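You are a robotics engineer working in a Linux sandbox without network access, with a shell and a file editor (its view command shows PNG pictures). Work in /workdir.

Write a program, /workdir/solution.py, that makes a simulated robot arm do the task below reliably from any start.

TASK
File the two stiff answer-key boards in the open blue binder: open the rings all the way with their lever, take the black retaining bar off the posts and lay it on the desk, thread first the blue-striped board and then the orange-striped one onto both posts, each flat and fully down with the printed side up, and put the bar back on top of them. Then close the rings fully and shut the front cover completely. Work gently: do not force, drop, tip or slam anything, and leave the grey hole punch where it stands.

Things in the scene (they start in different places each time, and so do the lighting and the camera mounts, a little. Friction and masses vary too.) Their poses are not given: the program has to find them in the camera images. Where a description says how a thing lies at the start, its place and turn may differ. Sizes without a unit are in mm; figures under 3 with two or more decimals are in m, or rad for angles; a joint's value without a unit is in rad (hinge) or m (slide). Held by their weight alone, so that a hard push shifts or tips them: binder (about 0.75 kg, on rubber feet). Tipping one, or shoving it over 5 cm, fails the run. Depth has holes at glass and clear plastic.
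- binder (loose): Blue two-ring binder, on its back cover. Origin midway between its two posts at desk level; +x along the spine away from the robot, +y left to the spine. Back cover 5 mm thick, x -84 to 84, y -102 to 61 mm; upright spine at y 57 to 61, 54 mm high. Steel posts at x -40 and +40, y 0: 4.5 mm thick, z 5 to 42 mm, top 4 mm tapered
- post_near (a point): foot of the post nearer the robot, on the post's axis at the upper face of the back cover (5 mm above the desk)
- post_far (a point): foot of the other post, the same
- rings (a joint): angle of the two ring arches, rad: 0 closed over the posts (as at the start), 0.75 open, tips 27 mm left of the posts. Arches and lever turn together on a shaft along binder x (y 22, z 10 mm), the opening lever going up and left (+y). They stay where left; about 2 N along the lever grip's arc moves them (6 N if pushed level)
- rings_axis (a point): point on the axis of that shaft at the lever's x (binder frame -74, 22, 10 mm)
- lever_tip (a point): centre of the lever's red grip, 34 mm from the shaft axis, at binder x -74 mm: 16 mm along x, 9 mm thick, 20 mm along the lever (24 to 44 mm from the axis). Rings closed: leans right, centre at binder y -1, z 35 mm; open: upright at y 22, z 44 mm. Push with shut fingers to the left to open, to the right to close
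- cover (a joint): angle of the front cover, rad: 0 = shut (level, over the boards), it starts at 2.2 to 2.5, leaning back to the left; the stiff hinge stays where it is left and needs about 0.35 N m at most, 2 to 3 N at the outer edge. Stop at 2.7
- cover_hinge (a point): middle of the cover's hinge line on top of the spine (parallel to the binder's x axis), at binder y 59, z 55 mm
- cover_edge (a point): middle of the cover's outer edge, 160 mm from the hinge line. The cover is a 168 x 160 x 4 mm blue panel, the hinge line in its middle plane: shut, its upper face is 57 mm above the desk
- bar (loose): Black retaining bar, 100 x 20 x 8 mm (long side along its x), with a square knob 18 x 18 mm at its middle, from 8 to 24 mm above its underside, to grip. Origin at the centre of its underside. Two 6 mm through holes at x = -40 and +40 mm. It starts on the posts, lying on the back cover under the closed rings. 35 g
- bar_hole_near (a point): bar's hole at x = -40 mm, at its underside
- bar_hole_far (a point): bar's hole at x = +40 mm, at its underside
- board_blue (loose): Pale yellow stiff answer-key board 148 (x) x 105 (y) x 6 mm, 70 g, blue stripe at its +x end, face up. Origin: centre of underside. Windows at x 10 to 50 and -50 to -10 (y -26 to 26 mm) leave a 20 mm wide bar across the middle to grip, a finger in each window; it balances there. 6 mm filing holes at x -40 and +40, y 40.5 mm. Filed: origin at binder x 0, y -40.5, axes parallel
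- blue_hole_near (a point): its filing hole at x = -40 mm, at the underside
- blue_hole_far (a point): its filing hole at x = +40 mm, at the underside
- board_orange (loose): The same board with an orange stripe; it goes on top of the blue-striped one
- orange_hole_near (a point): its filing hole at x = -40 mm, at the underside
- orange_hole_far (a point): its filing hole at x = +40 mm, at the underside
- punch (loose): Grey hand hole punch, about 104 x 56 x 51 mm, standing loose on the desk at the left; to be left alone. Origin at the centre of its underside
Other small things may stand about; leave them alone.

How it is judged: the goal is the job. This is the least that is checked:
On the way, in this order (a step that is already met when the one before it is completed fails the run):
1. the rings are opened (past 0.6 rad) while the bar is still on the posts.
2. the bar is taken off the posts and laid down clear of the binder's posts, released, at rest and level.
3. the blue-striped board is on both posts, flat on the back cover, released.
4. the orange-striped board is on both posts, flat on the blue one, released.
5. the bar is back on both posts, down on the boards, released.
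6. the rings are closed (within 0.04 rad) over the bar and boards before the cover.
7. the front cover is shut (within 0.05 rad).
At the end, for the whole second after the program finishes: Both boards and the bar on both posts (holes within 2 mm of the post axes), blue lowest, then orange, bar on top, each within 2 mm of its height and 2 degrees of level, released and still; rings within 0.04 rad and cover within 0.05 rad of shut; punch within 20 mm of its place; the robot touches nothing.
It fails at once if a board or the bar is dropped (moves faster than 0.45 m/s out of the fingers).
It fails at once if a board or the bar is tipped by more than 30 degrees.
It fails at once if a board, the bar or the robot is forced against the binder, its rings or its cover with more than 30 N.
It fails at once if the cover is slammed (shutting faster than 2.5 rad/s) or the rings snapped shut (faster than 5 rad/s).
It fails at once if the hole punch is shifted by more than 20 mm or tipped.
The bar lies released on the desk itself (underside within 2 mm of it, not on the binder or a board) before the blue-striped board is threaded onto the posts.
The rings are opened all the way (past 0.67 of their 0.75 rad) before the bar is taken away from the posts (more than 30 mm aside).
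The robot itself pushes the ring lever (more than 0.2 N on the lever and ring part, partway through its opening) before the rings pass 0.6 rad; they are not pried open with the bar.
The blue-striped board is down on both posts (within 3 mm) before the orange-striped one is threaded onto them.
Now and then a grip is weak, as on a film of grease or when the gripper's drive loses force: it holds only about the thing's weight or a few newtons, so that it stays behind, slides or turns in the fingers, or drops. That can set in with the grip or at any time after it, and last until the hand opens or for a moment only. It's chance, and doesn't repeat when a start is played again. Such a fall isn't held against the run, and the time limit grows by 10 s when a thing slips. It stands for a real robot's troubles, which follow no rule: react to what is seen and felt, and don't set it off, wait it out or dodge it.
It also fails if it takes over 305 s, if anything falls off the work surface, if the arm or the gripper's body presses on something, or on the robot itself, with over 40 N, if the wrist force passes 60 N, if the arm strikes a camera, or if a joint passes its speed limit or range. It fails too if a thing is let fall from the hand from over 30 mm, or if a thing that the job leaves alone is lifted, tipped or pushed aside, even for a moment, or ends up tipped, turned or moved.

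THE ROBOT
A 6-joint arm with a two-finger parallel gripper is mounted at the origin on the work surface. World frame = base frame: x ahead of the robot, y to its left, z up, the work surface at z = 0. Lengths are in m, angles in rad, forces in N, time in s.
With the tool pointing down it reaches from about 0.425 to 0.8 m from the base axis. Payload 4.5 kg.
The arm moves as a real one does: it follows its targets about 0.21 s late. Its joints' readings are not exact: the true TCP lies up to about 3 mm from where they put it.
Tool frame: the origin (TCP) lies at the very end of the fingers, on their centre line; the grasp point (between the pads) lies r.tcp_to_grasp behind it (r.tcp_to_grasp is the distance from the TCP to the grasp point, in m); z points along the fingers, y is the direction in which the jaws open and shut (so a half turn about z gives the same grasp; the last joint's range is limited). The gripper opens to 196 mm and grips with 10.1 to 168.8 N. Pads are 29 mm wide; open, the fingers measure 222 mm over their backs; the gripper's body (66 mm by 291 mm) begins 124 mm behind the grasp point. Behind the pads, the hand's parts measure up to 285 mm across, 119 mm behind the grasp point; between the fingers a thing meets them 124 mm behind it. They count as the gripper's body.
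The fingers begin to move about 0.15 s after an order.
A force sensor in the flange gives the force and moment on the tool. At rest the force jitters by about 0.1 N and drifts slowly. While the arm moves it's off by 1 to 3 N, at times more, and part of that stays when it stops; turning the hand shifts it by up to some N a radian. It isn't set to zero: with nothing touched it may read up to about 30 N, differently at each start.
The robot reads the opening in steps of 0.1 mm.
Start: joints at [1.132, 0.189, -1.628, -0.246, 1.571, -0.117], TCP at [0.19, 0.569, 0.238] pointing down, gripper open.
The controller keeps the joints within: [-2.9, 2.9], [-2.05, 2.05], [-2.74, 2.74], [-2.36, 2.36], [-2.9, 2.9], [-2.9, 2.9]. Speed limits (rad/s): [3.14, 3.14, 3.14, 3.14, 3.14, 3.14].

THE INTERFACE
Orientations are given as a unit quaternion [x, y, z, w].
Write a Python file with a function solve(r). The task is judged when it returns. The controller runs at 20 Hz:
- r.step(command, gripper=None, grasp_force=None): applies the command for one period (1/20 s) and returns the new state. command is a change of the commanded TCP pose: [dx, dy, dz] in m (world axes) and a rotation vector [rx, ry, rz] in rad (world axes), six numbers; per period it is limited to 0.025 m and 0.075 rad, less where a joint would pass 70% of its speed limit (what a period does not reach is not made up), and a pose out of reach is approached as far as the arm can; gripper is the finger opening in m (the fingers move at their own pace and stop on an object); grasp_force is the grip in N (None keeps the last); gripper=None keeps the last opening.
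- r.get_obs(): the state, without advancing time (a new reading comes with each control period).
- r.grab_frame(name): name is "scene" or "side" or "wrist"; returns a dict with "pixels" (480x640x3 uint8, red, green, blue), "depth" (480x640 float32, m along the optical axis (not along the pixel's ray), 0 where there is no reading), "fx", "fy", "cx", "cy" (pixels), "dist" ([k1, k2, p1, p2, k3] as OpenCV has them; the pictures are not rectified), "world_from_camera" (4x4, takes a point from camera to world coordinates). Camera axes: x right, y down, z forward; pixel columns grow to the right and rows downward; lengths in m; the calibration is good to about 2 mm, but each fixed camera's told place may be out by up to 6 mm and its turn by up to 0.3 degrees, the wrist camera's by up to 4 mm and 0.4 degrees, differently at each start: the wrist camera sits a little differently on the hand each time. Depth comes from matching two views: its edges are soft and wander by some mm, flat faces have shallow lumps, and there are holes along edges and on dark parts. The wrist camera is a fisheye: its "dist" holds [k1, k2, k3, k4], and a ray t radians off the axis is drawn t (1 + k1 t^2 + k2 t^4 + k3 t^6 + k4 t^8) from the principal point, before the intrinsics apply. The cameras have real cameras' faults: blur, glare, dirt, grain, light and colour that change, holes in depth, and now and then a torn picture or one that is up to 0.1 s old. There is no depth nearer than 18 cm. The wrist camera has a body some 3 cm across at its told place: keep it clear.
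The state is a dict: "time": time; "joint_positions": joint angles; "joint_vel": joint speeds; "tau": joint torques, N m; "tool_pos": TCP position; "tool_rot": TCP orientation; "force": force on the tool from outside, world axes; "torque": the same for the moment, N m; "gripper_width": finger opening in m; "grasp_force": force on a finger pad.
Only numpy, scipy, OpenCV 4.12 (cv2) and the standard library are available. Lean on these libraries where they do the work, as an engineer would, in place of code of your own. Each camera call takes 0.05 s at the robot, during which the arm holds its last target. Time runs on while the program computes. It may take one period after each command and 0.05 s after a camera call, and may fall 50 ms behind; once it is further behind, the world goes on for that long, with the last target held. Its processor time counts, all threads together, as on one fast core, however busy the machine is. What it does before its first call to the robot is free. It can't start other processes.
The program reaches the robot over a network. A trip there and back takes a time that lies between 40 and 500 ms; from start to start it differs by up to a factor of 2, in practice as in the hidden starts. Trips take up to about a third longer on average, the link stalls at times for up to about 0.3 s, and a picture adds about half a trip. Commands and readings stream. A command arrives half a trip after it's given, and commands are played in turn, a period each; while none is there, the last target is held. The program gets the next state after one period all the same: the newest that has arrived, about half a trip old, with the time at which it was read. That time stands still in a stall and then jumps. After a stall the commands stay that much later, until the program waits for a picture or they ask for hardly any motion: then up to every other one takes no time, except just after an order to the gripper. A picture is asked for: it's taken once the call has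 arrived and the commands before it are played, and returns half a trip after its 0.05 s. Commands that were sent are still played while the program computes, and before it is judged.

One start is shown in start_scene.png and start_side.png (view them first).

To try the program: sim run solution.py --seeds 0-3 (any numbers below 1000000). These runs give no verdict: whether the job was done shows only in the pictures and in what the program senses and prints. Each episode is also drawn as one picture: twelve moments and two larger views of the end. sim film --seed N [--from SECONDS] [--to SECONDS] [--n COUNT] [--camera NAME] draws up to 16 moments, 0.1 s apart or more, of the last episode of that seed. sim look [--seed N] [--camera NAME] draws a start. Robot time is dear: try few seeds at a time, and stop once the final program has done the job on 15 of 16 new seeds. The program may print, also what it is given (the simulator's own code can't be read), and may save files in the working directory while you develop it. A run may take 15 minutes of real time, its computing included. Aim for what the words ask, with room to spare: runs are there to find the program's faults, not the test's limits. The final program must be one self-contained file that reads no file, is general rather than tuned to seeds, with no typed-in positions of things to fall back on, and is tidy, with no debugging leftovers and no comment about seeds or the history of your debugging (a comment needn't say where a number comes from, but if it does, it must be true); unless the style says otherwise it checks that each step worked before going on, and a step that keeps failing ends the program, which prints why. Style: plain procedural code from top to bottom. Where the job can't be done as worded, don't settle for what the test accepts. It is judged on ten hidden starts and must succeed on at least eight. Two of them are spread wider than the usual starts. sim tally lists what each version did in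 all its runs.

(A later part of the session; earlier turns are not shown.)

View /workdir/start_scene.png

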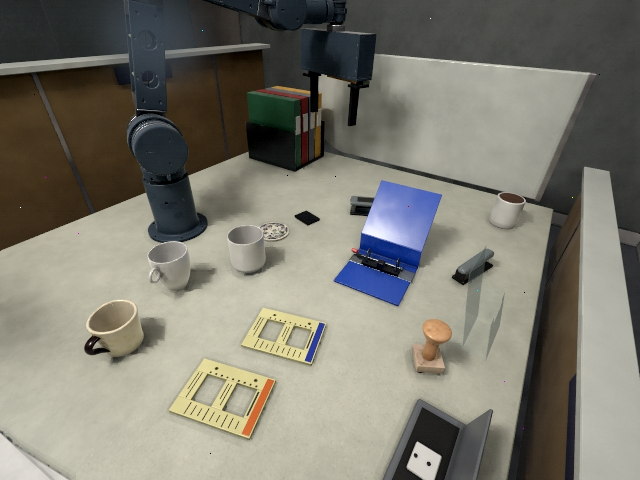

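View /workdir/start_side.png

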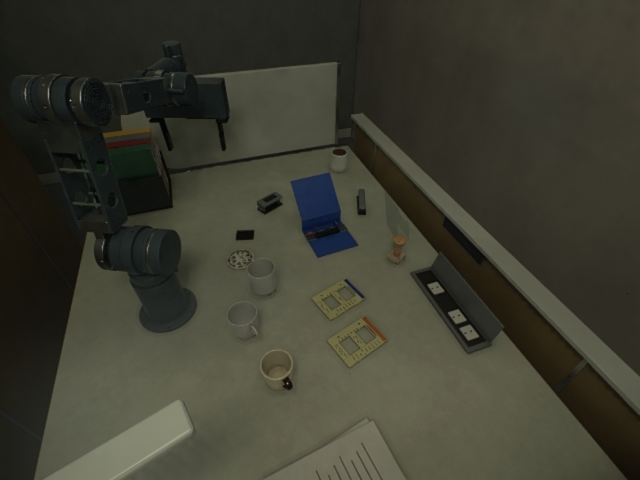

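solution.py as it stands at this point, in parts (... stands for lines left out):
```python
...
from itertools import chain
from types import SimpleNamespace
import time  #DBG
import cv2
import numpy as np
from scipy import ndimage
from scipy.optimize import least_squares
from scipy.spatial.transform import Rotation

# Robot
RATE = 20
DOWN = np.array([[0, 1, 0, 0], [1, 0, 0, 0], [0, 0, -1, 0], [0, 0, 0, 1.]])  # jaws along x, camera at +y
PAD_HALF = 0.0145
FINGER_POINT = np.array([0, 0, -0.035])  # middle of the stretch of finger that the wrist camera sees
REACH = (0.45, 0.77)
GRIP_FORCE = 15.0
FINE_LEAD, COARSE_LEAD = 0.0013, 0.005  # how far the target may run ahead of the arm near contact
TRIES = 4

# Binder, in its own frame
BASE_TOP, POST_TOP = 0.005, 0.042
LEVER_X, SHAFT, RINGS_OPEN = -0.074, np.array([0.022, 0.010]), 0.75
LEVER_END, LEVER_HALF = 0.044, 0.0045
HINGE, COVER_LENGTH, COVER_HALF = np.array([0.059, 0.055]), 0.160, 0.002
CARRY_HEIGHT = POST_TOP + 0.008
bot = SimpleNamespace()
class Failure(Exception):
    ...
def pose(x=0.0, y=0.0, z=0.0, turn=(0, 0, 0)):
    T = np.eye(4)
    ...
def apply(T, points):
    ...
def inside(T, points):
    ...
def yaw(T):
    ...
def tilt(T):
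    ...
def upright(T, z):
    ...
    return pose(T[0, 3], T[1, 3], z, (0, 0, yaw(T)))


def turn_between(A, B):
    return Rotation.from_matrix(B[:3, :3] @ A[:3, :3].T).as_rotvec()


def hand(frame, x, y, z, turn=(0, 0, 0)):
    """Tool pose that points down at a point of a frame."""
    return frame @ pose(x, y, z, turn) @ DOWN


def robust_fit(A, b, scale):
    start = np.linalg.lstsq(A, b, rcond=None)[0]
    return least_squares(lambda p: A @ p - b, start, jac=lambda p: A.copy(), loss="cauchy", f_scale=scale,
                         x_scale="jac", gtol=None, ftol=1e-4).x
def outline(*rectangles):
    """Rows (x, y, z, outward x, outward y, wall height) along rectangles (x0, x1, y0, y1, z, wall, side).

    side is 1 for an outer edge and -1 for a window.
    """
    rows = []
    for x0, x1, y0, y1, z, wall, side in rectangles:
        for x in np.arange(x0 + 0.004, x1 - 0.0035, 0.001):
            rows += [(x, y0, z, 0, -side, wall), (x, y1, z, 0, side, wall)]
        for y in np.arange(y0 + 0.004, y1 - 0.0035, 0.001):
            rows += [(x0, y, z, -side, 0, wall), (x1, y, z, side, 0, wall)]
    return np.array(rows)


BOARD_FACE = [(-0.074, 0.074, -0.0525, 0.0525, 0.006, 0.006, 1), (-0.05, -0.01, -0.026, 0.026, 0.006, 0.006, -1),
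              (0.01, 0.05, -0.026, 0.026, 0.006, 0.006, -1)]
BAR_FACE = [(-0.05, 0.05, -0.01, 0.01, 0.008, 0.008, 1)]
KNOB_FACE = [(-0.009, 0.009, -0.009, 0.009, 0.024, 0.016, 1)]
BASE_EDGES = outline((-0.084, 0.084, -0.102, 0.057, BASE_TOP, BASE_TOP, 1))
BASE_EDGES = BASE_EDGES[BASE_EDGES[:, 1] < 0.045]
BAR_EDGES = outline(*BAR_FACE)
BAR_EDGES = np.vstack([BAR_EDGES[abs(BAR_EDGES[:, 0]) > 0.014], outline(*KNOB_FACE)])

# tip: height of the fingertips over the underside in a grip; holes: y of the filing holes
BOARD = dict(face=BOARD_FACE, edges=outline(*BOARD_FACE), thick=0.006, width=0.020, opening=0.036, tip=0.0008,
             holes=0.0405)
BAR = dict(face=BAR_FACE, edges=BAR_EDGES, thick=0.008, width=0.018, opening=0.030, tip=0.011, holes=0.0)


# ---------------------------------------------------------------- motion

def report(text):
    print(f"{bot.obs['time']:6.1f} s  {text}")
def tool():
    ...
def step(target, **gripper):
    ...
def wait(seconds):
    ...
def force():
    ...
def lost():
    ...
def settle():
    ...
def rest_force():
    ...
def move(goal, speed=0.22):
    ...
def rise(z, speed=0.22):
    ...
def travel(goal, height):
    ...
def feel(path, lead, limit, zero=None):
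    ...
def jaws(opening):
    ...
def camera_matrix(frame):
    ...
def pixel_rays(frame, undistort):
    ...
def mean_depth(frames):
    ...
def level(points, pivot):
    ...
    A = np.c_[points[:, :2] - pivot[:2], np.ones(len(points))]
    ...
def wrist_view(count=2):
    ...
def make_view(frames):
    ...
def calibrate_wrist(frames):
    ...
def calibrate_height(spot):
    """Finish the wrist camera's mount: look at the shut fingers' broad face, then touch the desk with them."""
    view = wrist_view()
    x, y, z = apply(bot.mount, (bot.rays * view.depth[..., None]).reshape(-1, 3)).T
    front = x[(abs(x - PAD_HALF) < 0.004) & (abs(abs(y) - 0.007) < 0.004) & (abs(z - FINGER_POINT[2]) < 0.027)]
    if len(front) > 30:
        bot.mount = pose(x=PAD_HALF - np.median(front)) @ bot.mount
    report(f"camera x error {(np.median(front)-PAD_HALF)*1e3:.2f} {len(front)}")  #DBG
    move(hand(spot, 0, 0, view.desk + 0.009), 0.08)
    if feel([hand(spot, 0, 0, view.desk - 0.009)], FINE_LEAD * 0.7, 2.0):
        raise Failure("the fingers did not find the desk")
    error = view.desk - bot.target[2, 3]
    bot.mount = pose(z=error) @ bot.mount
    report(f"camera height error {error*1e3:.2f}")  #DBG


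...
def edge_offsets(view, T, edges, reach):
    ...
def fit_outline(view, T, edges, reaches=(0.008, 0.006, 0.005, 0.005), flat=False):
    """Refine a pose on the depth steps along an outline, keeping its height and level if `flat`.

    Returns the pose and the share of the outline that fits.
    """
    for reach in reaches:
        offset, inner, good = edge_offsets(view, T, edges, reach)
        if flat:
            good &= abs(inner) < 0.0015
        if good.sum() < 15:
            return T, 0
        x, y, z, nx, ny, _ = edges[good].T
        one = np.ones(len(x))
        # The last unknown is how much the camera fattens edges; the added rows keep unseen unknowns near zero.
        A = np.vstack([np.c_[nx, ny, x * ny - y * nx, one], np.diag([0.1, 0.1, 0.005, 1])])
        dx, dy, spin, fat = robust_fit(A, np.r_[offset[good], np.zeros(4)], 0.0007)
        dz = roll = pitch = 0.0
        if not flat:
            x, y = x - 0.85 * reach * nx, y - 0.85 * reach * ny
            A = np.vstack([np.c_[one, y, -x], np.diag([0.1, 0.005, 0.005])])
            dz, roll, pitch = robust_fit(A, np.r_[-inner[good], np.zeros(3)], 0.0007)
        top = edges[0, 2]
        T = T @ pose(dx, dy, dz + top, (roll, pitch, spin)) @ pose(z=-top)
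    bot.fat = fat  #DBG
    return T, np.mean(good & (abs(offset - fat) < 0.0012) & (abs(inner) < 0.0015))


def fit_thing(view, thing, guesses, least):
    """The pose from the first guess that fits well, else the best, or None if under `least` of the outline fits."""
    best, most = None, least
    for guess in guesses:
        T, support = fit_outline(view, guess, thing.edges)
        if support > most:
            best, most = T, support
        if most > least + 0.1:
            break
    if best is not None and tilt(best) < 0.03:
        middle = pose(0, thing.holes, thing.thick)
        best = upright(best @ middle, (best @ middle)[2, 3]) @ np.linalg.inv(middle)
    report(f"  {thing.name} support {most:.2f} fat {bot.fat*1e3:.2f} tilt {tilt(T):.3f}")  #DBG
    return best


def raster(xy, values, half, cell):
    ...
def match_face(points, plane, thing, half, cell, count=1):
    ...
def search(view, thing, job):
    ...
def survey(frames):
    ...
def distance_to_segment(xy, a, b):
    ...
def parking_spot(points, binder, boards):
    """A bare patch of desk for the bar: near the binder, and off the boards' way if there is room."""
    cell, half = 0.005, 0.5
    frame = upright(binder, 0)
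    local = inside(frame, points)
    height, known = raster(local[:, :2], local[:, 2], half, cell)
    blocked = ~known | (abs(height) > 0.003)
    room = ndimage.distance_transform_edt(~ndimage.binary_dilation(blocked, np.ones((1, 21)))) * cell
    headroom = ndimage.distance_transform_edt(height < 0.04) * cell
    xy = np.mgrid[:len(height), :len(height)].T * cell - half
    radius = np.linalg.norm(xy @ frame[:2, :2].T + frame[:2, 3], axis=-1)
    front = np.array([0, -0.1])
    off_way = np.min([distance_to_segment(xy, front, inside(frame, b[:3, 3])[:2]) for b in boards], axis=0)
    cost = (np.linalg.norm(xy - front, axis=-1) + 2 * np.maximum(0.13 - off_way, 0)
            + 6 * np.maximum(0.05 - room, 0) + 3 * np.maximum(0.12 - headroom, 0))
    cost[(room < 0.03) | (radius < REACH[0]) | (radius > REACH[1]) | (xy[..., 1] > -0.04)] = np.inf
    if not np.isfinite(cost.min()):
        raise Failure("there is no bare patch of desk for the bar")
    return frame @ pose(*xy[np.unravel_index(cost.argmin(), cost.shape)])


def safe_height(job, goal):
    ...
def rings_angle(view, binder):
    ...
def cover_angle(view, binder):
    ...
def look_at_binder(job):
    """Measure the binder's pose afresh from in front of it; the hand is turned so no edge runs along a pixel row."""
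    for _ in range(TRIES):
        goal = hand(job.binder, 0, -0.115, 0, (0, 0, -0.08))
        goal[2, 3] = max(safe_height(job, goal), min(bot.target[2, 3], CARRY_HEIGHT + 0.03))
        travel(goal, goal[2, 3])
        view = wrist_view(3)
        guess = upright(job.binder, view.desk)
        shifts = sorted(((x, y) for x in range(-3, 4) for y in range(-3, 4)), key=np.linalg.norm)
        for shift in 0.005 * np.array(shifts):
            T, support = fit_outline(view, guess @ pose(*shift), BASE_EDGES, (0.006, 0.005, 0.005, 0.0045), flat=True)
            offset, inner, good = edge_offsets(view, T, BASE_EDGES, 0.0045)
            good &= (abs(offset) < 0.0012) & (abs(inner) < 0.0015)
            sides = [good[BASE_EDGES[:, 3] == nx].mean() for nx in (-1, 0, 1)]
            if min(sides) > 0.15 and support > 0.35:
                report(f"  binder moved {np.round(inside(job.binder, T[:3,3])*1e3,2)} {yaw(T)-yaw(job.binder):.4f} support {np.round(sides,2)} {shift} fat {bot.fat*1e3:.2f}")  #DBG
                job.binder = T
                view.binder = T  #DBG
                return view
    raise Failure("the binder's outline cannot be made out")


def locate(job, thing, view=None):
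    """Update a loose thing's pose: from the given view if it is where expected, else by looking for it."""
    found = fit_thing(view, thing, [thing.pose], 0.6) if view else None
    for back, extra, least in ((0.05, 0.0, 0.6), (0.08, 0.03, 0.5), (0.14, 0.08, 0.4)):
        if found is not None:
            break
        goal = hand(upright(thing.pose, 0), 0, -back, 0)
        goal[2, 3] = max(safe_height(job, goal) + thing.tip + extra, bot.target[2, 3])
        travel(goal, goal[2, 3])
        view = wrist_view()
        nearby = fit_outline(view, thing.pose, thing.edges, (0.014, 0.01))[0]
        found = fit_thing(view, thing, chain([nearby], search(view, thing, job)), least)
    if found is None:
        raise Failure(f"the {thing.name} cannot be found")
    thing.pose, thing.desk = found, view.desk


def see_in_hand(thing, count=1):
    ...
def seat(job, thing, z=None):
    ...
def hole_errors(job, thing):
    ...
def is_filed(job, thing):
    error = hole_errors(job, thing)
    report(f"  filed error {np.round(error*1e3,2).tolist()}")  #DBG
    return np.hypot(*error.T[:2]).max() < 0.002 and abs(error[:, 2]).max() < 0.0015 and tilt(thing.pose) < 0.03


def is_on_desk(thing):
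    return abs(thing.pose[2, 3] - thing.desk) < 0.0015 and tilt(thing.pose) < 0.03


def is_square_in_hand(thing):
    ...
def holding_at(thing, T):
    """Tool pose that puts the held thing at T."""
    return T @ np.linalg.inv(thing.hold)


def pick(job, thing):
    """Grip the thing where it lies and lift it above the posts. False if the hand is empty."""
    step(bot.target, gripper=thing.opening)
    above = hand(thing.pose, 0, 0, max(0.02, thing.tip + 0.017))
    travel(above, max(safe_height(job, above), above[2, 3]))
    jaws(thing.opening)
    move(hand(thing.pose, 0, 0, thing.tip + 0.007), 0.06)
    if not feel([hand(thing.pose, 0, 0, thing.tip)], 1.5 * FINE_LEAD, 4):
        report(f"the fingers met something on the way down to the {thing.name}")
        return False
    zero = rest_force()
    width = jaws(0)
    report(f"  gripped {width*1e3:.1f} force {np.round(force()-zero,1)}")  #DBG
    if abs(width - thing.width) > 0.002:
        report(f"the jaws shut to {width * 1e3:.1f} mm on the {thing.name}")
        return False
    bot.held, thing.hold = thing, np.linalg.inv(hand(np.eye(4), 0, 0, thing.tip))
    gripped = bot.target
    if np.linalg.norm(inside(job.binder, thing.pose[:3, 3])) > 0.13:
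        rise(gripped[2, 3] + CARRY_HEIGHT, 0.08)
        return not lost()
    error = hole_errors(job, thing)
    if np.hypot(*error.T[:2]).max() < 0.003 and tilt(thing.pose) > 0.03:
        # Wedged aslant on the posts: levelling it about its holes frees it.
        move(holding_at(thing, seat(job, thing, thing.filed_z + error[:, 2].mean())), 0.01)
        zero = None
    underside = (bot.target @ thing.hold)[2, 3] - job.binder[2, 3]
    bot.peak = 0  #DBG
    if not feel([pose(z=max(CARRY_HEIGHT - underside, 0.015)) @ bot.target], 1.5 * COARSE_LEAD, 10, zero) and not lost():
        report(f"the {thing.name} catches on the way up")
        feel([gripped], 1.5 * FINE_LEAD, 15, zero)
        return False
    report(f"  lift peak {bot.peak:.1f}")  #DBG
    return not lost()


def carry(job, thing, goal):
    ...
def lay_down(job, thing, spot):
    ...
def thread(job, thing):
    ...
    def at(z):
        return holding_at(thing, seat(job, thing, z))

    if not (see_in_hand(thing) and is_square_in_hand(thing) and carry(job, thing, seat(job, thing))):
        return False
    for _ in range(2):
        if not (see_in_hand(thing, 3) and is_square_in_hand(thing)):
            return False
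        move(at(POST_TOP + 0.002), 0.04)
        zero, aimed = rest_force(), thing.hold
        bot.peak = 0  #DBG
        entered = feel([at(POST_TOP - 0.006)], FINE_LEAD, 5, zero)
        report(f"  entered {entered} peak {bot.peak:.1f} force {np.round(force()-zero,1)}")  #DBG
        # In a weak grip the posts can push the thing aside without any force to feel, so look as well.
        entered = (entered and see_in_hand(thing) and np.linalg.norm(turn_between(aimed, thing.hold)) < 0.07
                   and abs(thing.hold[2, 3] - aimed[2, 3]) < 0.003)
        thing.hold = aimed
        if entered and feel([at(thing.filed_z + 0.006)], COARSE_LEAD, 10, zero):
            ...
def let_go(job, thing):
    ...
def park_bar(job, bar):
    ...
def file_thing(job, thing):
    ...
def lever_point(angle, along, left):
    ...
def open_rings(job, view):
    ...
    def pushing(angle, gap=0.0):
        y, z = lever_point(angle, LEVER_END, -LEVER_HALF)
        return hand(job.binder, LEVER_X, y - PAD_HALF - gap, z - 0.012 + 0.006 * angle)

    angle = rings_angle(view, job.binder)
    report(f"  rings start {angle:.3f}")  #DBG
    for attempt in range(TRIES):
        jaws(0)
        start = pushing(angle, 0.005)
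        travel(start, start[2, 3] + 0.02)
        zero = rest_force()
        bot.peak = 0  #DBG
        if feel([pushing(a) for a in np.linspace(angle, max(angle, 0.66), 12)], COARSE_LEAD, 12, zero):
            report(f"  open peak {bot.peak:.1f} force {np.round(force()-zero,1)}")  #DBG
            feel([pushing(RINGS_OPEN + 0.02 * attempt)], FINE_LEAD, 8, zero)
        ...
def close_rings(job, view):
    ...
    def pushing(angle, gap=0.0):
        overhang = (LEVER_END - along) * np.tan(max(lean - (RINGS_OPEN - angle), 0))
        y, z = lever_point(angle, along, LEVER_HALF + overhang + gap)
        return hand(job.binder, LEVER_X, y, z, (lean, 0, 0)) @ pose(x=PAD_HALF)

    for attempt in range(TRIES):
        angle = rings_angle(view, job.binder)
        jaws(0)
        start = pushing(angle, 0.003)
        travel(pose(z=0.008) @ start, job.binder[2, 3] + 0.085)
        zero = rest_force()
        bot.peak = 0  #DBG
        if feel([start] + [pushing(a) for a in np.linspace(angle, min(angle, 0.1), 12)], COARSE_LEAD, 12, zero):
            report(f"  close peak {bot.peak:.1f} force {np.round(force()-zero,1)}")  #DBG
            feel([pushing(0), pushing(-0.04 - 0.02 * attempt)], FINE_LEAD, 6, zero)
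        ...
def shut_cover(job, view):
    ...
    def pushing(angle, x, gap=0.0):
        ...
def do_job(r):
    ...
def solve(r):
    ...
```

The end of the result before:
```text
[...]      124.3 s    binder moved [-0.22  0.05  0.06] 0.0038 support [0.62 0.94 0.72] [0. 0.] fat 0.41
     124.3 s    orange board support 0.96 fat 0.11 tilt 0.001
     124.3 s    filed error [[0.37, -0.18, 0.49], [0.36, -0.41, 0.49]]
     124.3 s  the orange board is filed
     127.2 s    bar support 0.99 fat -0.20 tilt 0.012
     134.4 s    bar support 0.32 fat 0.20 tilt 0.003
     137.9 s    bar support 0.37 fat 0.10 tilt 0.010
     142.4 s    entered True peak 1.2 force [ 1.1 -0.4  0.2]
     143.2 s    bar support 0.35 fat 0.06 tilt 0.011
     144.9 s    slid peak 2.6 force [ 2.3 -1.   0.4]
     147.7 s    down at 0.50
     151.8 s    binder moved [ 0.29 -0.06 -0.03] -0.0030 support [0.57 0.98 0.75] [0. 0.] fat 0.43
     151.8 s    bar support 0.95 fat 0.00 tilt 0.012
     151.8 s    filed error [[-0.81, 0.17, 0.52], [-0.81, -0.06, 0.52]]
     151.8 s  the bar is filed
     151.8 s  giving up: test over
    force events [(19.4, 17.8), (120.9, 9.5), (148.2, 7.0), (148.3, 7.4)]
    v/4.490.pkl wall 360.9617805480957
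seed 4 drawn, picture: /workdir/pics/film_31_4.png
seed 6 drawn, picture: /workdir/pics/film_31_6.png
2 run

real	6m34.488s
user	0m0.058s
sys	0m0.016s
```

```bash
cd /workdir; cat > a7.py <<'E'
import pickle,numpy as np,cv2,sys,time
import solution as S
np.set_printoptions(precision=2,suppress=True,linewidth=220)
log,rays=pickle.load(open('v/10.468.pkl','rb'));ims=[]
for v in log[-2:]:
    P=S.apply(v.camera,rays*v.depth[...,None])
    im=cv2.applyColorMap(np.clip(np.nan_to_num(P[...,2])/.06*255,0,255).astype('u1'),cv2.COLORMAP_TURBO);ims.append(cv2.resize(im[130:290,220:420],None,fx=4,fy=4))
cv2.imwrite('m.png',np.hstack(ims))
t=np.load('v/10.468.npy');t=t[(t[:,0]>13)&(t[:,0]<14.2)];print(np.c_[t[:,0],t[:,1:4]-t[0,1:4],t[:,4:10]*1e3])
E
python3 a7.py
```

View /workdir/m.png

```text
[[ 13.04   0.     0.     0.   455.23  52.18   0.76 455.18  52.04  -0.05]
 [ 13.09  -0.31  -0.03  -0.15 455.24  52.18   0.68 455.18  52.04  -0.14]
 [ 13.14  -0.05   0.29   0.13 455.24  52.18   0.59 455.18  52.04  -0.22]
 [ 13.19  -0.42   0.08  -0.02 455.24  52.18   0.5  455.18  52.04  -0.31]
 [ 13.24  -0.32   0.22   0.06 455.23  52.18   0.41 455.18  52.04  -0.39]
 [ 13.29  -0.11   0.43  -0.14 455.24  52.18   0.33 455.18  52.04  -0.48]
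 [ 13.34  -0.42   0.25   0.19 455.23  52.18   0.24 455.18  52.04  -0.56]
 [ 13.39  -0.18   0.39   0.01 455.23  52.17   0.15 455.18  52.04  -0.66]
 [ 13.44  -0.02   0.22   0.31 455.24  52.17   0.07 455.18  52.04  -0.75]
 [ 13.49  -0.97   0.29   1.66 455.24  52.18  -0.01 455.18  52.04  -0.83]
 [ 13.54  -4.58   0.49   6.98 455.25  52.18  -0.04 455.18  52.04  -0.91]
 [ 13.59  -7.29   0.74  11.05 455.26  52.17  -0.04 455.18  52.04  -0.93]
 [ 13.64  -9.41   0.81  14.52 455.27  52.17  -0.05 455.26  52.17  -0.04]
 [ 13.69 -11.62   0.72  18.04 455.28  52.17  -0.06 455.26  52.17   0.59]
 [ 13.74 -13.93   0.7   21.7  455.27  52.17  -0.07 455.26  52.17   2.39]
 [ 13.79 -16.18   0.67  24.97 455.28  52.17  -0.08 455.26  52.17   5.16]
 [ 13.84 -16.56   0.54  25.74 455.28  52.17  -0.08 455.26  52.17   8.73]
 [ 13.9  -16.51   0.87  25.71 455.28  52.17  -0.08 455.26  52.17  12.93]
 [ 13.93 -13.32   0.91  22.2  455.27  52.17  -0.07 455.26  52.17  17.57]
 [ 13.99   0.59   0.4    0.   455.04  52.18   0.02 455.26  52.17  22.48]
 [ 14.04  -0.12   0.78  -0.85 454.39  52.21   0.4  455.26  52.17  27.48]
 [ 14.09   0.42   0.43  -1.38 454.17  52.22   1.81 455.26  52.17  32.38]
 [ 14.13   0.05   0.56  -1.09 454.28  52.22   3.74 455.26  52.17  37.03]]
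```

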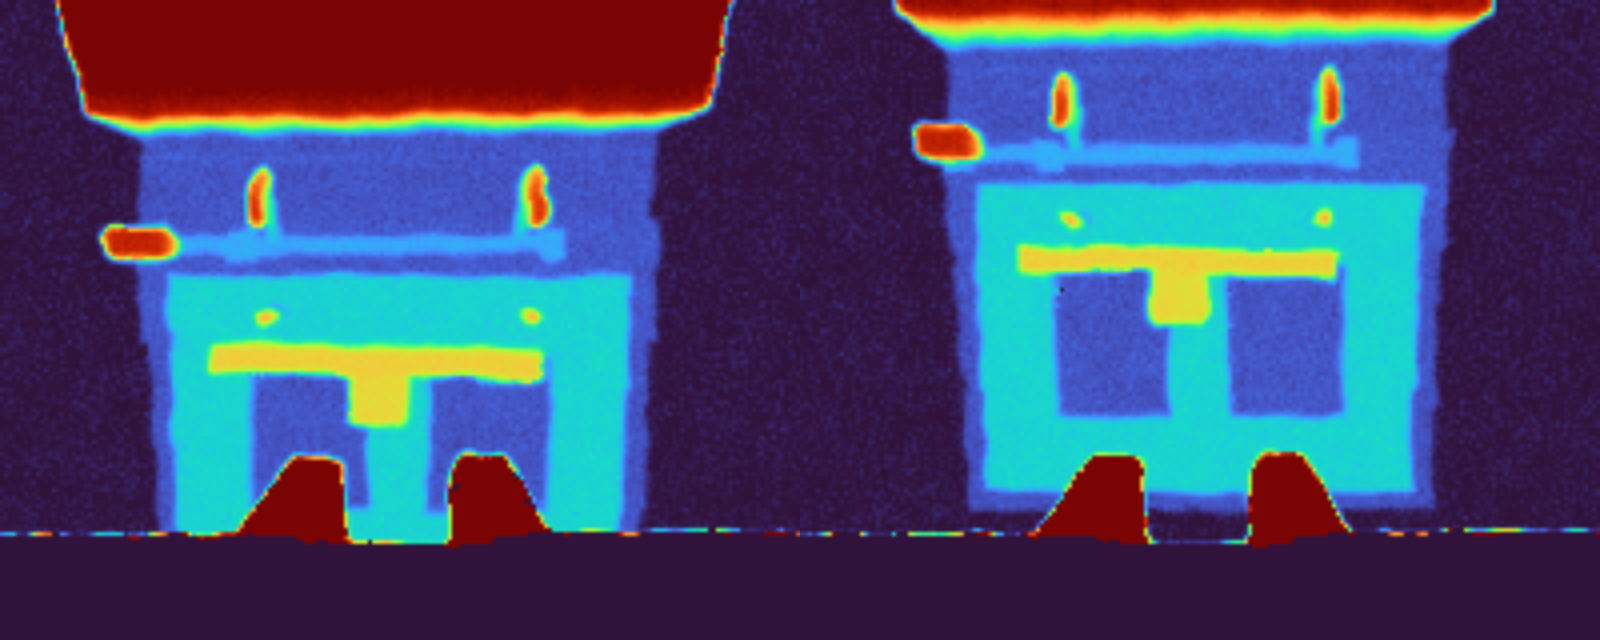

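```bash
cd /workdir; python3 - <<'E'
exec(open('ed.py').read())
rep("FINE_LEAD, COARSE_LEAD = 0.0013, 0.005","FINE_LEAD, COARSE_LEAD = 0.0011, 0.005")
rep("REACH = (0.45, 0.77)\n","REACH = (0.45, 0.77)\nARM_OFFSET = 0.07  # how far the tool stands to the left of the plane that the first joint turns\nWRIST_LIMIT = 2.84\n")
rep('''def hand(frame, x, y, z, turn=(0, 0, 0)):
    """Tool pose that points down at a point of a frame."""
    return frame @ pose(x, y, z, turn) @ DOWN
''','''def reachable(T):
    """The tool pose, turned back if the last joint would pass its limit; the jaws square a board up as they shut."""
    first_joint = np.arctan2(T[1, 3], T[0, 3]) - np.arcsin(ARM_OFFSET / np.hypot(*T[:2, 3]))
    excess = yaw(T @ DOWN) + np.pi / 2 - first_joint - WRIST_LIMIT
    return T @ pose(turn=(0, 0, max(excess, 0)))


def hand(frame, x, y, z, turn=(0, 0, 0)):
    """Tool pose that points down at a point of a frame."""
    return reachable(frame @ pose(x, y, z, turn) @ DOWN)
''')
rep("    return T @ np.linalg.inv(thing.hold)","    return reachable(T @ np.linalg.inv(thing.hold))")
rep("np.linalg.inv(hand(np.eye(4), 0, 0, thing.tip))","np.linalg.inv(pose(z=thing.tip) @ DOWN)")
rep("good & (abs(offset - fat) < 0.0012) & (abs(inner) < 0.0015))","good & (abs(offset) < 0.0013) & (abs(inner) < 0.0015))")
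rep("dx, dy, spin, fat = robust_fit","dx, dy, spin, _ = robust_fit")
rep("    bot.fat = fat  #DBG\n","")
rep("((0.05, 0.0, 0.6), (0.08, 0.03, 0.5), (0.14, 0.08, 0.4))","((0.05, 0.0), (0.08, 0.03), (0.14, 0.08))")
rep("for back, extra, least in","for back, extra in")
rep("search(view, thing, job)), least)","search(view, thing, job)), 0.55)")
rep('cannot be found")','cannot be found lying upright")')
rep("holes: y of the filing holes\n","holes: y of the filing holes;\n# level: a measured tilt below this counts as none\n")
rep("holes=0.0405)","holes=0.0405, level=0.015)")
rep("tip=0.011, holes=0.0)","tip=0.011, holes=0.0, level=0.045)")
rep("tilt(best) < 0.03","tilt(best) < thing.level")
s=s.replace("tilt(thing.pose) < 0.03","tilt(thing.pose) < thing.level").replace("tilt(thing.pose) > 0.03","tilt(thing.pose) > thing.level")
rep("FINE_LEAD * 0.7, 2.0","0.8 * FINE_LEAD, 3")
rep("+ 3 * np.maximum(0.12 - headroom, 0))","+ 3 * np.maximum(0.12 - headroom, 0)\n            + 2 * np.maximum(0.62 - radius, 0))")
rep('''    """A bare patch of desk for the bar: near the binder, and off the boards' way if there is room."""''','''    """A bare patch of desk for the bar: near the binder, off the boards' way, and well out, where the arm is softer."""''')
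rep("at(POST_TOP + 0.002)","at(POST_TOP + 0.0018)")
rep("at(POST_TOP - 0.006)","at(POST_TOP - 0.005)")
rep("at(thing.filed_z + 0.006)","at(thing.filed_z + 0.005)")
rep("pushing(-0.04 - 0.02 * attempt)], FINE_LEAD, 6","pushing(-0.06 - 0.02 * attempt)], FINE_LEAD, 5")
rep("pushing(RINGS_OPEN + 0.02 * attempt)], FINE_LEAD, 8","pushing(RINGS_OPEN + 0.01 + 0.02 * attempt)], FINE_LEAD, 6")
s=s.replace(" fat {bot.fat*1e3:.2f}","")
save()
E
cat > a8.py <<'E'
import pickle,numpy as np
import solution as S
from types import SimpleNamespace as N
S.bot.obs={'time':0}
log,rays=pickle.load(open('v/10.468.pkl','rb'))
B=[v.binder for v in log if hasattr(v,'binder')][-1]
for v in log[-2:]:
    P=S.apply(v.camera,rays*v.depth[...,None]);v.points=P[np.isfinite(v.depth)]
    th=N(name='b',pose=B@S.pose(0,-.005),**S.BAR);os=[N(pose=B@S.pose(0,-.0405,z),**S.BOARD) for z in (.005,.011)]
    print([round(S.fit_outline(v,g,th.edges)[1],2) for g in S.search(v,th,N(binder=B,things=[th]+os))])
T=S.hand(S.pose(.68,-.2,0,(0,0,1.2)),0,0,0);print(S.yaw(T@S.DOWN))
E
python3 a8.py
sed 's/^WRIST_LIMIT = .*/WRIST_LIMIT = 2.5/' solution.py | cat - tail.py > dev2.py; cat solution.py tail.py > dev.py
(sim run dev2.py --seeds 16 > o4.txt &  sim run dev.py --seeds 17-19 > o5.txt; wait); cat o4.txt o5.txt | grep -v "hold \|gripped\|support 0"
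```

```text
[0, np.float64(0.24), np.float64(0.01), 0]
[np.float64(0.2), 0, np.float64(0.37), np.float64(0.04), np.float64(0.3)]
0.8842327748815481
seed 16: ran (173.7 s, 1.06 s of it while the program computed)
  peaks (forces smoothed over 0.04 s; joint_speed as a share of its limit): {'wrist_N': 15.16, 'joint_speed': 0.22}
  printed:
      ends [-0.16  0.66] [0.59 0.01]
       0.0 s    binder [0.606 0.12 ] -0.03 blue [ 0.487 -0.162] 0.10 orange [ 0.478 -0.351] 0.38 spot [ 0.689 -0.132]
      11.2 s  camera x error -0.07 265
      18.6 s  camera height error 0.71
      22.1 s    binder moved [-5.18 -1.9   0.05] -0.0053 support [0.73 0.91 0.72] [0. 0.]
      22.1 s    rings start -0.002
      27.9 s    open peak 2.8 force [ 0.  -1.1 -2. ]
      29.6 s    open peak 2.8 force [-0.3 -1.5 -2.2]
      32.7 s    binder moved [0.05 0.18 0.  ] 0.0005 support [0.63 0.98 0.69] [0. 0.]
      32.7 s  rings at 0.75 rad
      41.9 s    lift peak 2.3
      53.4 s    bar support 1.00 tilt 0.001
      53.4 s  the bar lies on the desk
      56.2 s    binder moved [-0.54  0.21  0.02] -0.0023 support [0.62 1.   0.66] [0. 0.]
      74.3 s    entered True peak 0.9 force [ 0.3 -0.3  0.4]
      77.9 s    slid peak 1.2 force [ 0.5 -0.7  0.4]
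      80.5 s    down at 0.53
      84.3 s    binder moved [-0.21 -0.3  -0.02] 0.0030 support [0.64 0.89 0.7 ] [0. 0.]
      84.3 s    filed error [[0.35, 0.31, 0.58], [0.35, 0.03, 0.58]]
      84.3 s  the blue board is filed
     105.2 s    entered True peak 0.7 force [0.3 0.1 0.1]
     108.3 s    slid peak 0.7 force [-0.2  0.1  0.3]
     111.1 s    down at 0.51
     114.9 s    binder moved [0.15 0.14 0.02] 0.0006 support [0.62 0.91 0.64] [0. 0.]
     114.9 s    filed error [[-0.03, -0.29, 0.51], [-0.03, -0.45, 0.51]]
     114.9 s  the orange board is filed
     133.1 s    entered True peak 0.5 force [-0.  -0.3  0.1]
     135.6 s    slid peak 1.1 force [ 0.  -0.9  0.5]
     138.0 s    down at -0.00
     141.9 s    binder moved [ 0.26 -0.07 -0.02] -0.0029 support [0.54 0.99 0.75] [0. 0.]
     141.9 s    filed error [[0.11, -0.11, 0.45], [0.11, -0.01, 0.45]]
     141.9 s  the bar is filed
     149.8 s    close peak 2.8 force [1.  1.1 2.3]
     152.5 s    close peak 5.1 force [0.9 2.4 4.1] short -0.029
     155.9 s    binder moved [-0.04  0.17 -0.05] -0.0024 support [0.69 0.93 0.72] [0. 0.]
     155.9 s  rings at -0.01 rad
     155.9 s    cover 2.278
     167.6 s    cover peak 3.3 force [0.  0.5 0.4]
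     170.3 s    cover peak 3.3 force [-0.1  0.8  0.7]
     172.2 s  cover at 0.010 rad
     172.2 s  done
    force events [(18.8, 15.1)]
    v/5.098.pkl wall 422.60897421836853
seed 16 drawn, picture: /workdir/pics/film_35_16.png
1 run
seed 17: ran (198.2 s, 1.84 s of it while the program computed)
  peaks (forces smoothed over 0.04 s; joint_speed as a share of its limit): {'wrist_N': 13.96, 'joint_speed': 0.21}
  printed:
      ends [-0.19  0.32] [0.59 0.02]
       0.0 s    binder [0.573 0.076] -0.03 blue [ 0.61  -0.147] 0.24 orange [ 0.46  -0.315] -0.17 spot [ 0.705 -0.238]
      12.5 s  camera x error 0.00 251
      21.0 s  camera height error 2.38
      24.8 s    binder moved [-2.43 -1.75  0.15] -0.0055 support [0.71 0.86 0.72] [0. 0.]
      24.8 s    rings start 0.002
      30.6 s    open peak 2.7 force [ 0.  -1.1 -1.6]
      32.4 s    open peak 3.1 force [-0.2 -1.8 -2.1]
      35.5 s    binder moved [ 0.07 -0.14 -0.01] -0.0006 support [0.62 1.   0.71] [0. 0.]
      35.5 s  rings at 0.76 rad
      42.7 s    lift peak 2.2
      44.7 s  the bar slipped out of the fingers
      54.5 s    lift peak 3.5
      55.3 s  the bar slipped out of the fingers
      66.8 s    lift peak 2.6
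      78.8 s  the bar lies on the desk
      82.2 s    binder moved [-1.07  0.13  0.05] -0.0006 support [0.63 0.98 0.73] [0. 0.]
      99.1 s    entered True peak 0.6 force [0.3 0.1 0.1]
     102.7 s    slid peak 0.7 force [ 0.1  0.1 -0.3]
     105.1 s    down at 0.00
     108.9 s    binder moved [ 0.1  -0.19  0.11] -0.0009 support [0.64 0.89 0.73] [0. 0.]
     108.9 s    filed error [[-0.09, 0.15, 0.51], [-0.09, 0.07, 0.51]]
     108.9 s  the blue board is filed
     129.0 s    entered True peak 0.8 force [0.2 0.3 0. ]
     132.0 s    slid peak 0.8 force [-0.   0.3  0.2]
     134.4 s    down at -0.00
     138.2 s    binder moved [ 0.07 -0.07 -0.06] 0.0017 support [0.61 0.91 0.72] [0. 0.]
     138.2 s    filed error [[-0.2, -0.36, 0.41], [-0.2, -0.42, 0.41]]
     138.2 s  the orange board is filed
     157.6 s    entered True peak 0.7 force [-0.2  0.3  0.2]
     160.2 s    slid peak 0.7 force [-0.3 -0.1  0.1]
     162.6 s    down at 0.00
     166.4 s    binder moved [-0.13  0.05  0.07] 0.0006 support [0.64 1.   0.72] [0. 0.]
     166.4 s    filed error [[0.19, -0.65, 0.39], [0.19, -0.75, 0.39]]
     166.4 s  the bar is filed
     174.6 s    close peak 2.8 force [0.2 0.6 2.5]
     177.3 s    close peak 5.6 force [0.  2.6 4.8] short -0.024
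     180.7 s    binder moved [ 0.28  0.32 -0.1 ] -0.0026 support [0.71 0.98 0.68] [0. 0.]
     180.7 s  rings at -0.01 rad
     180.7 s    cover 2.327
     192.3 s    cover peak 4.6 force [-0.   0.7  0.6]
     194.8 s    cover peak 4.6 force [0.2 1.1 0.6]
     196.7 s  cover at 0.011 rad
     196.7 s  done
    force events [(21.2, 14.5), (177.6, 8.7)]
    v/11.426.pkl wall 456.1675591468811
seed 18: ran (189.71 s, 1.23 s of it while the program computed)
  peaks (forces smoothed over 0.04 s; joint_speed as a share of its limit): {'wrist_N': 18.28, 'joint_speed': 0.24}
  printed:
      ends [-0.01  1.13] [ 0.47 -0.02]
       0.0 s    binder [0.551 0.158] -0.10 blue [ 0.538 -0.138] 0.24 orange [ 0.493 -0.324] -0.38 spot [ 0.65  -0.003]
      11.2 s  camera x error 0.05 275
      19.6 s  camera height error 0.44
      23.2 s    binder moved [-4.66 -2.64  0.13] -0.0028 support [0.69 0.71 0.7 ] [0. 0.]
      23.2 s    rings start -0.006
      29.6 s    open peak 3.4 force [-0.  -1.4 -2.2]
      31.6 s    open peak 3.5 force [ 0.  -2.5 -2.2]
      35.1 s    binder moved [-0.01  0.49  0.02] -0.0015 support [0.62 0.91 0.65] [0. 0.]
      35.1 s  rings at 0.76 rad
      45.0 s    lift peak 3.1
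      56.7 s  the bar lies on the desk
      59.7 s    binder moved [-0.03  0.29 -0.03] -0.0029 support [0.63 0.88 0.71] [0. 0.]
      79.5 s    entered True peak 1.0 force [ 0.1 -0.9  0.2]
      83.6 s    slid peak 1.8 force [-0.5 -1.6  0.3]
      86.6 s    down at 0.73
      90.8 s    binder moved [-0.05 -0.37  0.04] 0.0032 support [0.62 0.85 0.7 ] [0. 0.]
      90.8 s    filed error [[-0.01, 0.15, 0.63], [-0.01, 0.42, 0.63]]
      90.8 s  the blue board is filed
     114.0 s    entered True peak 0.6 force [0.2 0.2 0. ]
     117.6 s    slid peak 0.7 force [ 0.2  0.  -0.3]
     120.6 s    down at 0.59
     124.8 s    binder moved [-0.03 -0.09 -0.01] 0.0005 support [0.58 0.86 0.69] [0. 0.]
     124.8 s    filed error [[0.17, 0.1, 0.57], [0.17, -0.0, 0.57]]
     124.8 s  the orange board is filed
     143.9 s    entered True peak 0.5 force [-0.2 -0.3 -0. ]
     146.7 s    slid peak 0.9 force [-0.4 -0.5  0.2]
     149.7 s    down at 0.50
     154.0 s    binder moved [ 0.31 -0.01 -0.04] -0.0036 support [0.55 0.98 0.71] [0. 0.]
     154.0 s    filed error [[-0.03, -0.27, 0.59], [-0.03, 0.36, 0.59]]
     154.0 s  the bar is filed
     162.8 s    close peak 2.6 force [-0.7  0.7  2.4]
     166.3 s    close peak 5.2 force [0.1 3.  4.5] short -0.036
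     170.0 s    binder moved [-0.    0.45 -0.09] 0.0025 support [0.68 0.93 0.71] [0. 0.]
     170.0 s  rings at -0.01 rad
     170.0 s    cover 2.374
     182.9 s    cover peak 4.6 force [-0.6 -0.   0.6]
     186.0 s    cover peak 4.6 force [-0.6  0.4  1.1]
     188.1 s  cover at 0.011 rad
     188.2 s  done
    force events [(19.9, 18.6), (87.1, 9.9), (121.3, 8.4), (166.6, 7.2)]
    v/4.891.pkl wall 465.51208543777466
seed 19: ran (177.83 s, 1.77 s of it while the program computed)
  peaks (forces smoothed over 0.04 s; joint_speed as a share of its limit): {'wrist_N': 17.33, 'joint_speed': 0.22}
  printed:
      ends [-0.23  1.1 ] [ 0.61 -0.03]
       0.0 s    binder [0.554 0.221] -0.10 blue [ 0.466 -0.069] 0.03 orange [ 0.505 -0.291] -0.03 spot [0.637 0.051]
      11.1 s  camera x error -0.01 255
      18.3 s  camera height error -0.34
      21.6 s    binder moved [ 3.43 -2.23  0.13] -0.0021 support [0.69 0.91 0.75] [0. 0.]
      21.6 s    rings start -0.014
      27.7 s    open peak 2.8 force [-0.  -1.1 -2. ]
      29.5 s    open peak 2.9 force [-0.7 -1.7 -1.1]
      32.8 s    binder moved [ 0.   -0.03 -0.01] 0.0019 support [0.62 0.99 0.72] [0. 0.]
      32.8 s  rings at 0.75 rad
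      41.9 s    lift peak 3.3
      52.8 s    bar support 1.00 tilt 0.001
      52.8 s  the bar lies on the desk
      55.5 s    binder moved [-0.59 -0.06  0.05] -0.0008 support [0.62 0.98 0.72] [0. 0.]
      74.8 s    entered True peak 0.7 force [-0.1  0.   0.2]
      78.6 s    slid peak 0.7 force [ 0.4  0.  -0. ]
      81.1 s    down at -0.00
      85.1 s    binder moved [-0.04 -0.16 -0.04] 0.0009 support [0.59 0.92 0.73] [0. 0.]
      85.1 s    filed error [[-0.44, -0.11, 0.34], [-0.44, 0.07, 0.34]]
      85.1 s  the blue board is filed
     107.5 s    entered True peak 0.5 force [0.2 0.4 0.2]
     110.7 s    slid peak 0.8 force [-0.1  0.3 -0.2]
     113.3 s    down at -0.00
     117.2 s    binder moved [ 0.3  -0.32  0.01] 0.0010 support [0.5  0.91 0.64] [0. 0.]
     117.2 s    filed error [[-0.72, -0.01, 0.23], [-0.72, -0.33, 0.23]]
     117.2 s  the orange board is filed
     120.0 s    bar support 1.00 tilt 0.005
     135.2 s    entered True peak 0.6 force [-0.2  0.2  0.1]
     137.8 s    slid peak 0.7 force [ 0.4 -0.1  0.2]
     140.6 s    down at -0.00
     144.7 s    binder moved [ 0.29 -0.03  0.02] -0.0013 support [0.47 0.95 0.59] [0. 0.]
     144.7 s    filed error [[-0.76, -0.6, 0.14], [-0.76, -0.73, 0.14]]
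     144.7 s  the bar is filed
     153.3 s    close peak 2.9 force [0.1 0.5 2.4]
     156.4 s    close peak 5.3 force [-0.3  3.7  4.2] short -0.014
     159.9 s    binder moved [-0.52 -0.05  0.02] 0.0009 support [0.69 0.99 0.73] [0. 0.]
     159.9 s  rings at -0.01 rad
     159.9 s    cover 2.222
     171.6 s    cover peak 3.0 force [-0.3  0.5  0.7]
     174.3 s    cover peak 3.0 force [0.2 0.8 0.7]
     176.2 s  cover at 0.009 rad
     176.3 s  done
    force events [(18.5, 17.4), (156.7, 7.1)]
    v/3.791.pkl wall 413.01751685142517
seed 17 drawn, picture: /workdir/pics/film_34_17.png
seed 18 drawn, picture: /workdir/pics/film_34_18.png
seed 19 drawn, picture: /workdir/pics/film_34_19.png
3 run
```

```bash
cd /workdir; sed -n '/seed 17: ran/,/bar lies/p' o5.txt | tail -14; python3 -c "
import numpy as np
np.set_printoptions(precision=1,suppress=True,linewidth=200)
t=np.load('v/11.426.npy')
for a,b in((40.5,44.5),(52,55.3)):
  u=t[(t[:,0]>a)&(t[:,0]<b)][::4];print(np.c_[u[:,0],u[:,1:4]-u[0,1:4],u[:,4:7]*1e3,u[:,10]*1e3])"
```

View /workdir/pics/film_34_17.png

```text
      41.6 s    gripped 17.9 force [-0.1 -0.2  0.1]
      42.7 s    lift peak 2.2
      44.7 s  the bar slipped out of the fingers
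      48.0 s    bar support 0.91 tilt 0.007
      53.5 s    gripped 17.9 force [ 1.  -0.2 -0.2]
      54.5 s    lift peak 3.5
      55.3 s  the bar slipped out of the fingers
      58.4 s    bar support 0.85 tilt 0.001
      63.9 s    gripped 17.9 force [ 0.1  0.  -0.2]
      66.8 s    lift peak 2.6
      72.1 s    bar support 0.35 tilt 0.009
      72.1 s    hold [-0.13 -0.08 11.39] [ 0.0003 -0.0003 -0.0017] w 17.9 gf 15.0
      78.8 s    bar support 0.98 tilt 0.001
      78.8 s  the bar lies on the desk
[[ 40.5   0.    0.    0.  571.1  73.6  17.5  30. ]
 [ 40.7  -0.4   0.1  -0.4 571.1  73.6  16.9  30. ]
 [ 40.9  -0.3   0.5  -0.3 571.1  73.6  16.7  30. ]
 [ 41.1  -0.4   0.3  -0.4 571.1  73.6  16.7  30. ]
 [ 41.3  -0.4   0.3  -0.5 571.1  73.6  16.7  25.1]
 [ 41.5  -0.5   0.2   0.  571.1  73.6  16.7  17.9]
 [ 41.7  -0.4   0.5  -0.5 571.1  73.6  16.7  18. ]
 [ 41.9  -0.2   0.5  -0.1 571.1  73.6  16.7  18. ]
 [ 42.1   1.    0.2  -1.1 570.6  73.6  18.9  18. ]
 [ 42.3  -0.1   0.3  -1.1 570.7  73.6  22.5  17.9]
 [ 42.5  -0.1   0.5  -1.1 570.9  73.6  25.7  17.9]
 [ 42.7   0.1   0.1  -0.4 571.6  73.6  29.6   5.8]
 [ 42.9  -0.5  -0.5  -0.7 571.   73.6  32.4   0.5]
 [ 43.1   0.3   0.3  -0.8 572.   73.7  31.5   0.5]
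 [ 43.3  -0.1  -0.3  -0.9 571.5  73.7  29.3   0.5]
 [ 43.5  -2.3  -0.2   4.8 571.7  73.7  29.2   0.5]
 [ 43.7  -2.9  -0.2   5.5 571.7  73.7  29.1   0.5]
 [ 43.9  -2.6   0.    5.7 571.7  73.7  29.1   0.5]
 [ 44.1  -2.7  -0.2   5.6 571.7  73.7  29.1   0.5]
 [ 44.3  -2.8  -0.    5.4 571.7  73.7  29.1   0.5]]
[[ 52.    0.    0.    0.  570.5  74.1  19.2  30. ]
 [ 52.2  -0.1   0.    0.1 570.5  74.1  18.5  30. ]
 [ 52.4  -0.3  -0.2   0.3 570.5  74.1  17.8  30. ]
 [ 52.6  -0.4  -0.2   0.2 570.5  74.1  17.1  30. ]
 [ 52.8  -0.3  -0.2   0.1 570.5  74.1  16.9  30. ]
 [ 53.   -0.   -0.2   0.2 570.5  74.1  16.8  30. ]
 [ 53.2  -0.1  -0.1   0.4 570.5  74.1  16.8  21. ]
 [ 53.4   0.8  -0.3   0.1 570.6  74.1  16.9  17.9]
 [ 53.6   0.6  -0.2   0.3 570.6  74.1  16.9  17.9]
 [ 53.8   3.7  -0.5  -0.2 570.4  74.1  16.9  18. ]
 [ 54.    2.5   0.2   0.4 570.2  74.1  19.8  17.9]
 [ 54.2   0.9  -0.1  -0.3 570.2  74.1  23.4  17.9]
 [ 54.4   0.3   0.1  -0.6 570.2  74.1  26.9  17.8]
 [ 54.6  -0.3  -0.5  -0.3 570.4  74.1  30.6   1.3]
 [ 54.8  -0.2  -0.2  -0.2 570.5  74.1  32.9   0.5]
 [ 55.   -0.   -0.4  -0.1 571.1  74.2  30.8   0.5]
 [ 55.2   0.1  -0.3   0.3 570.8  74.2  29.6   0.5]]
```

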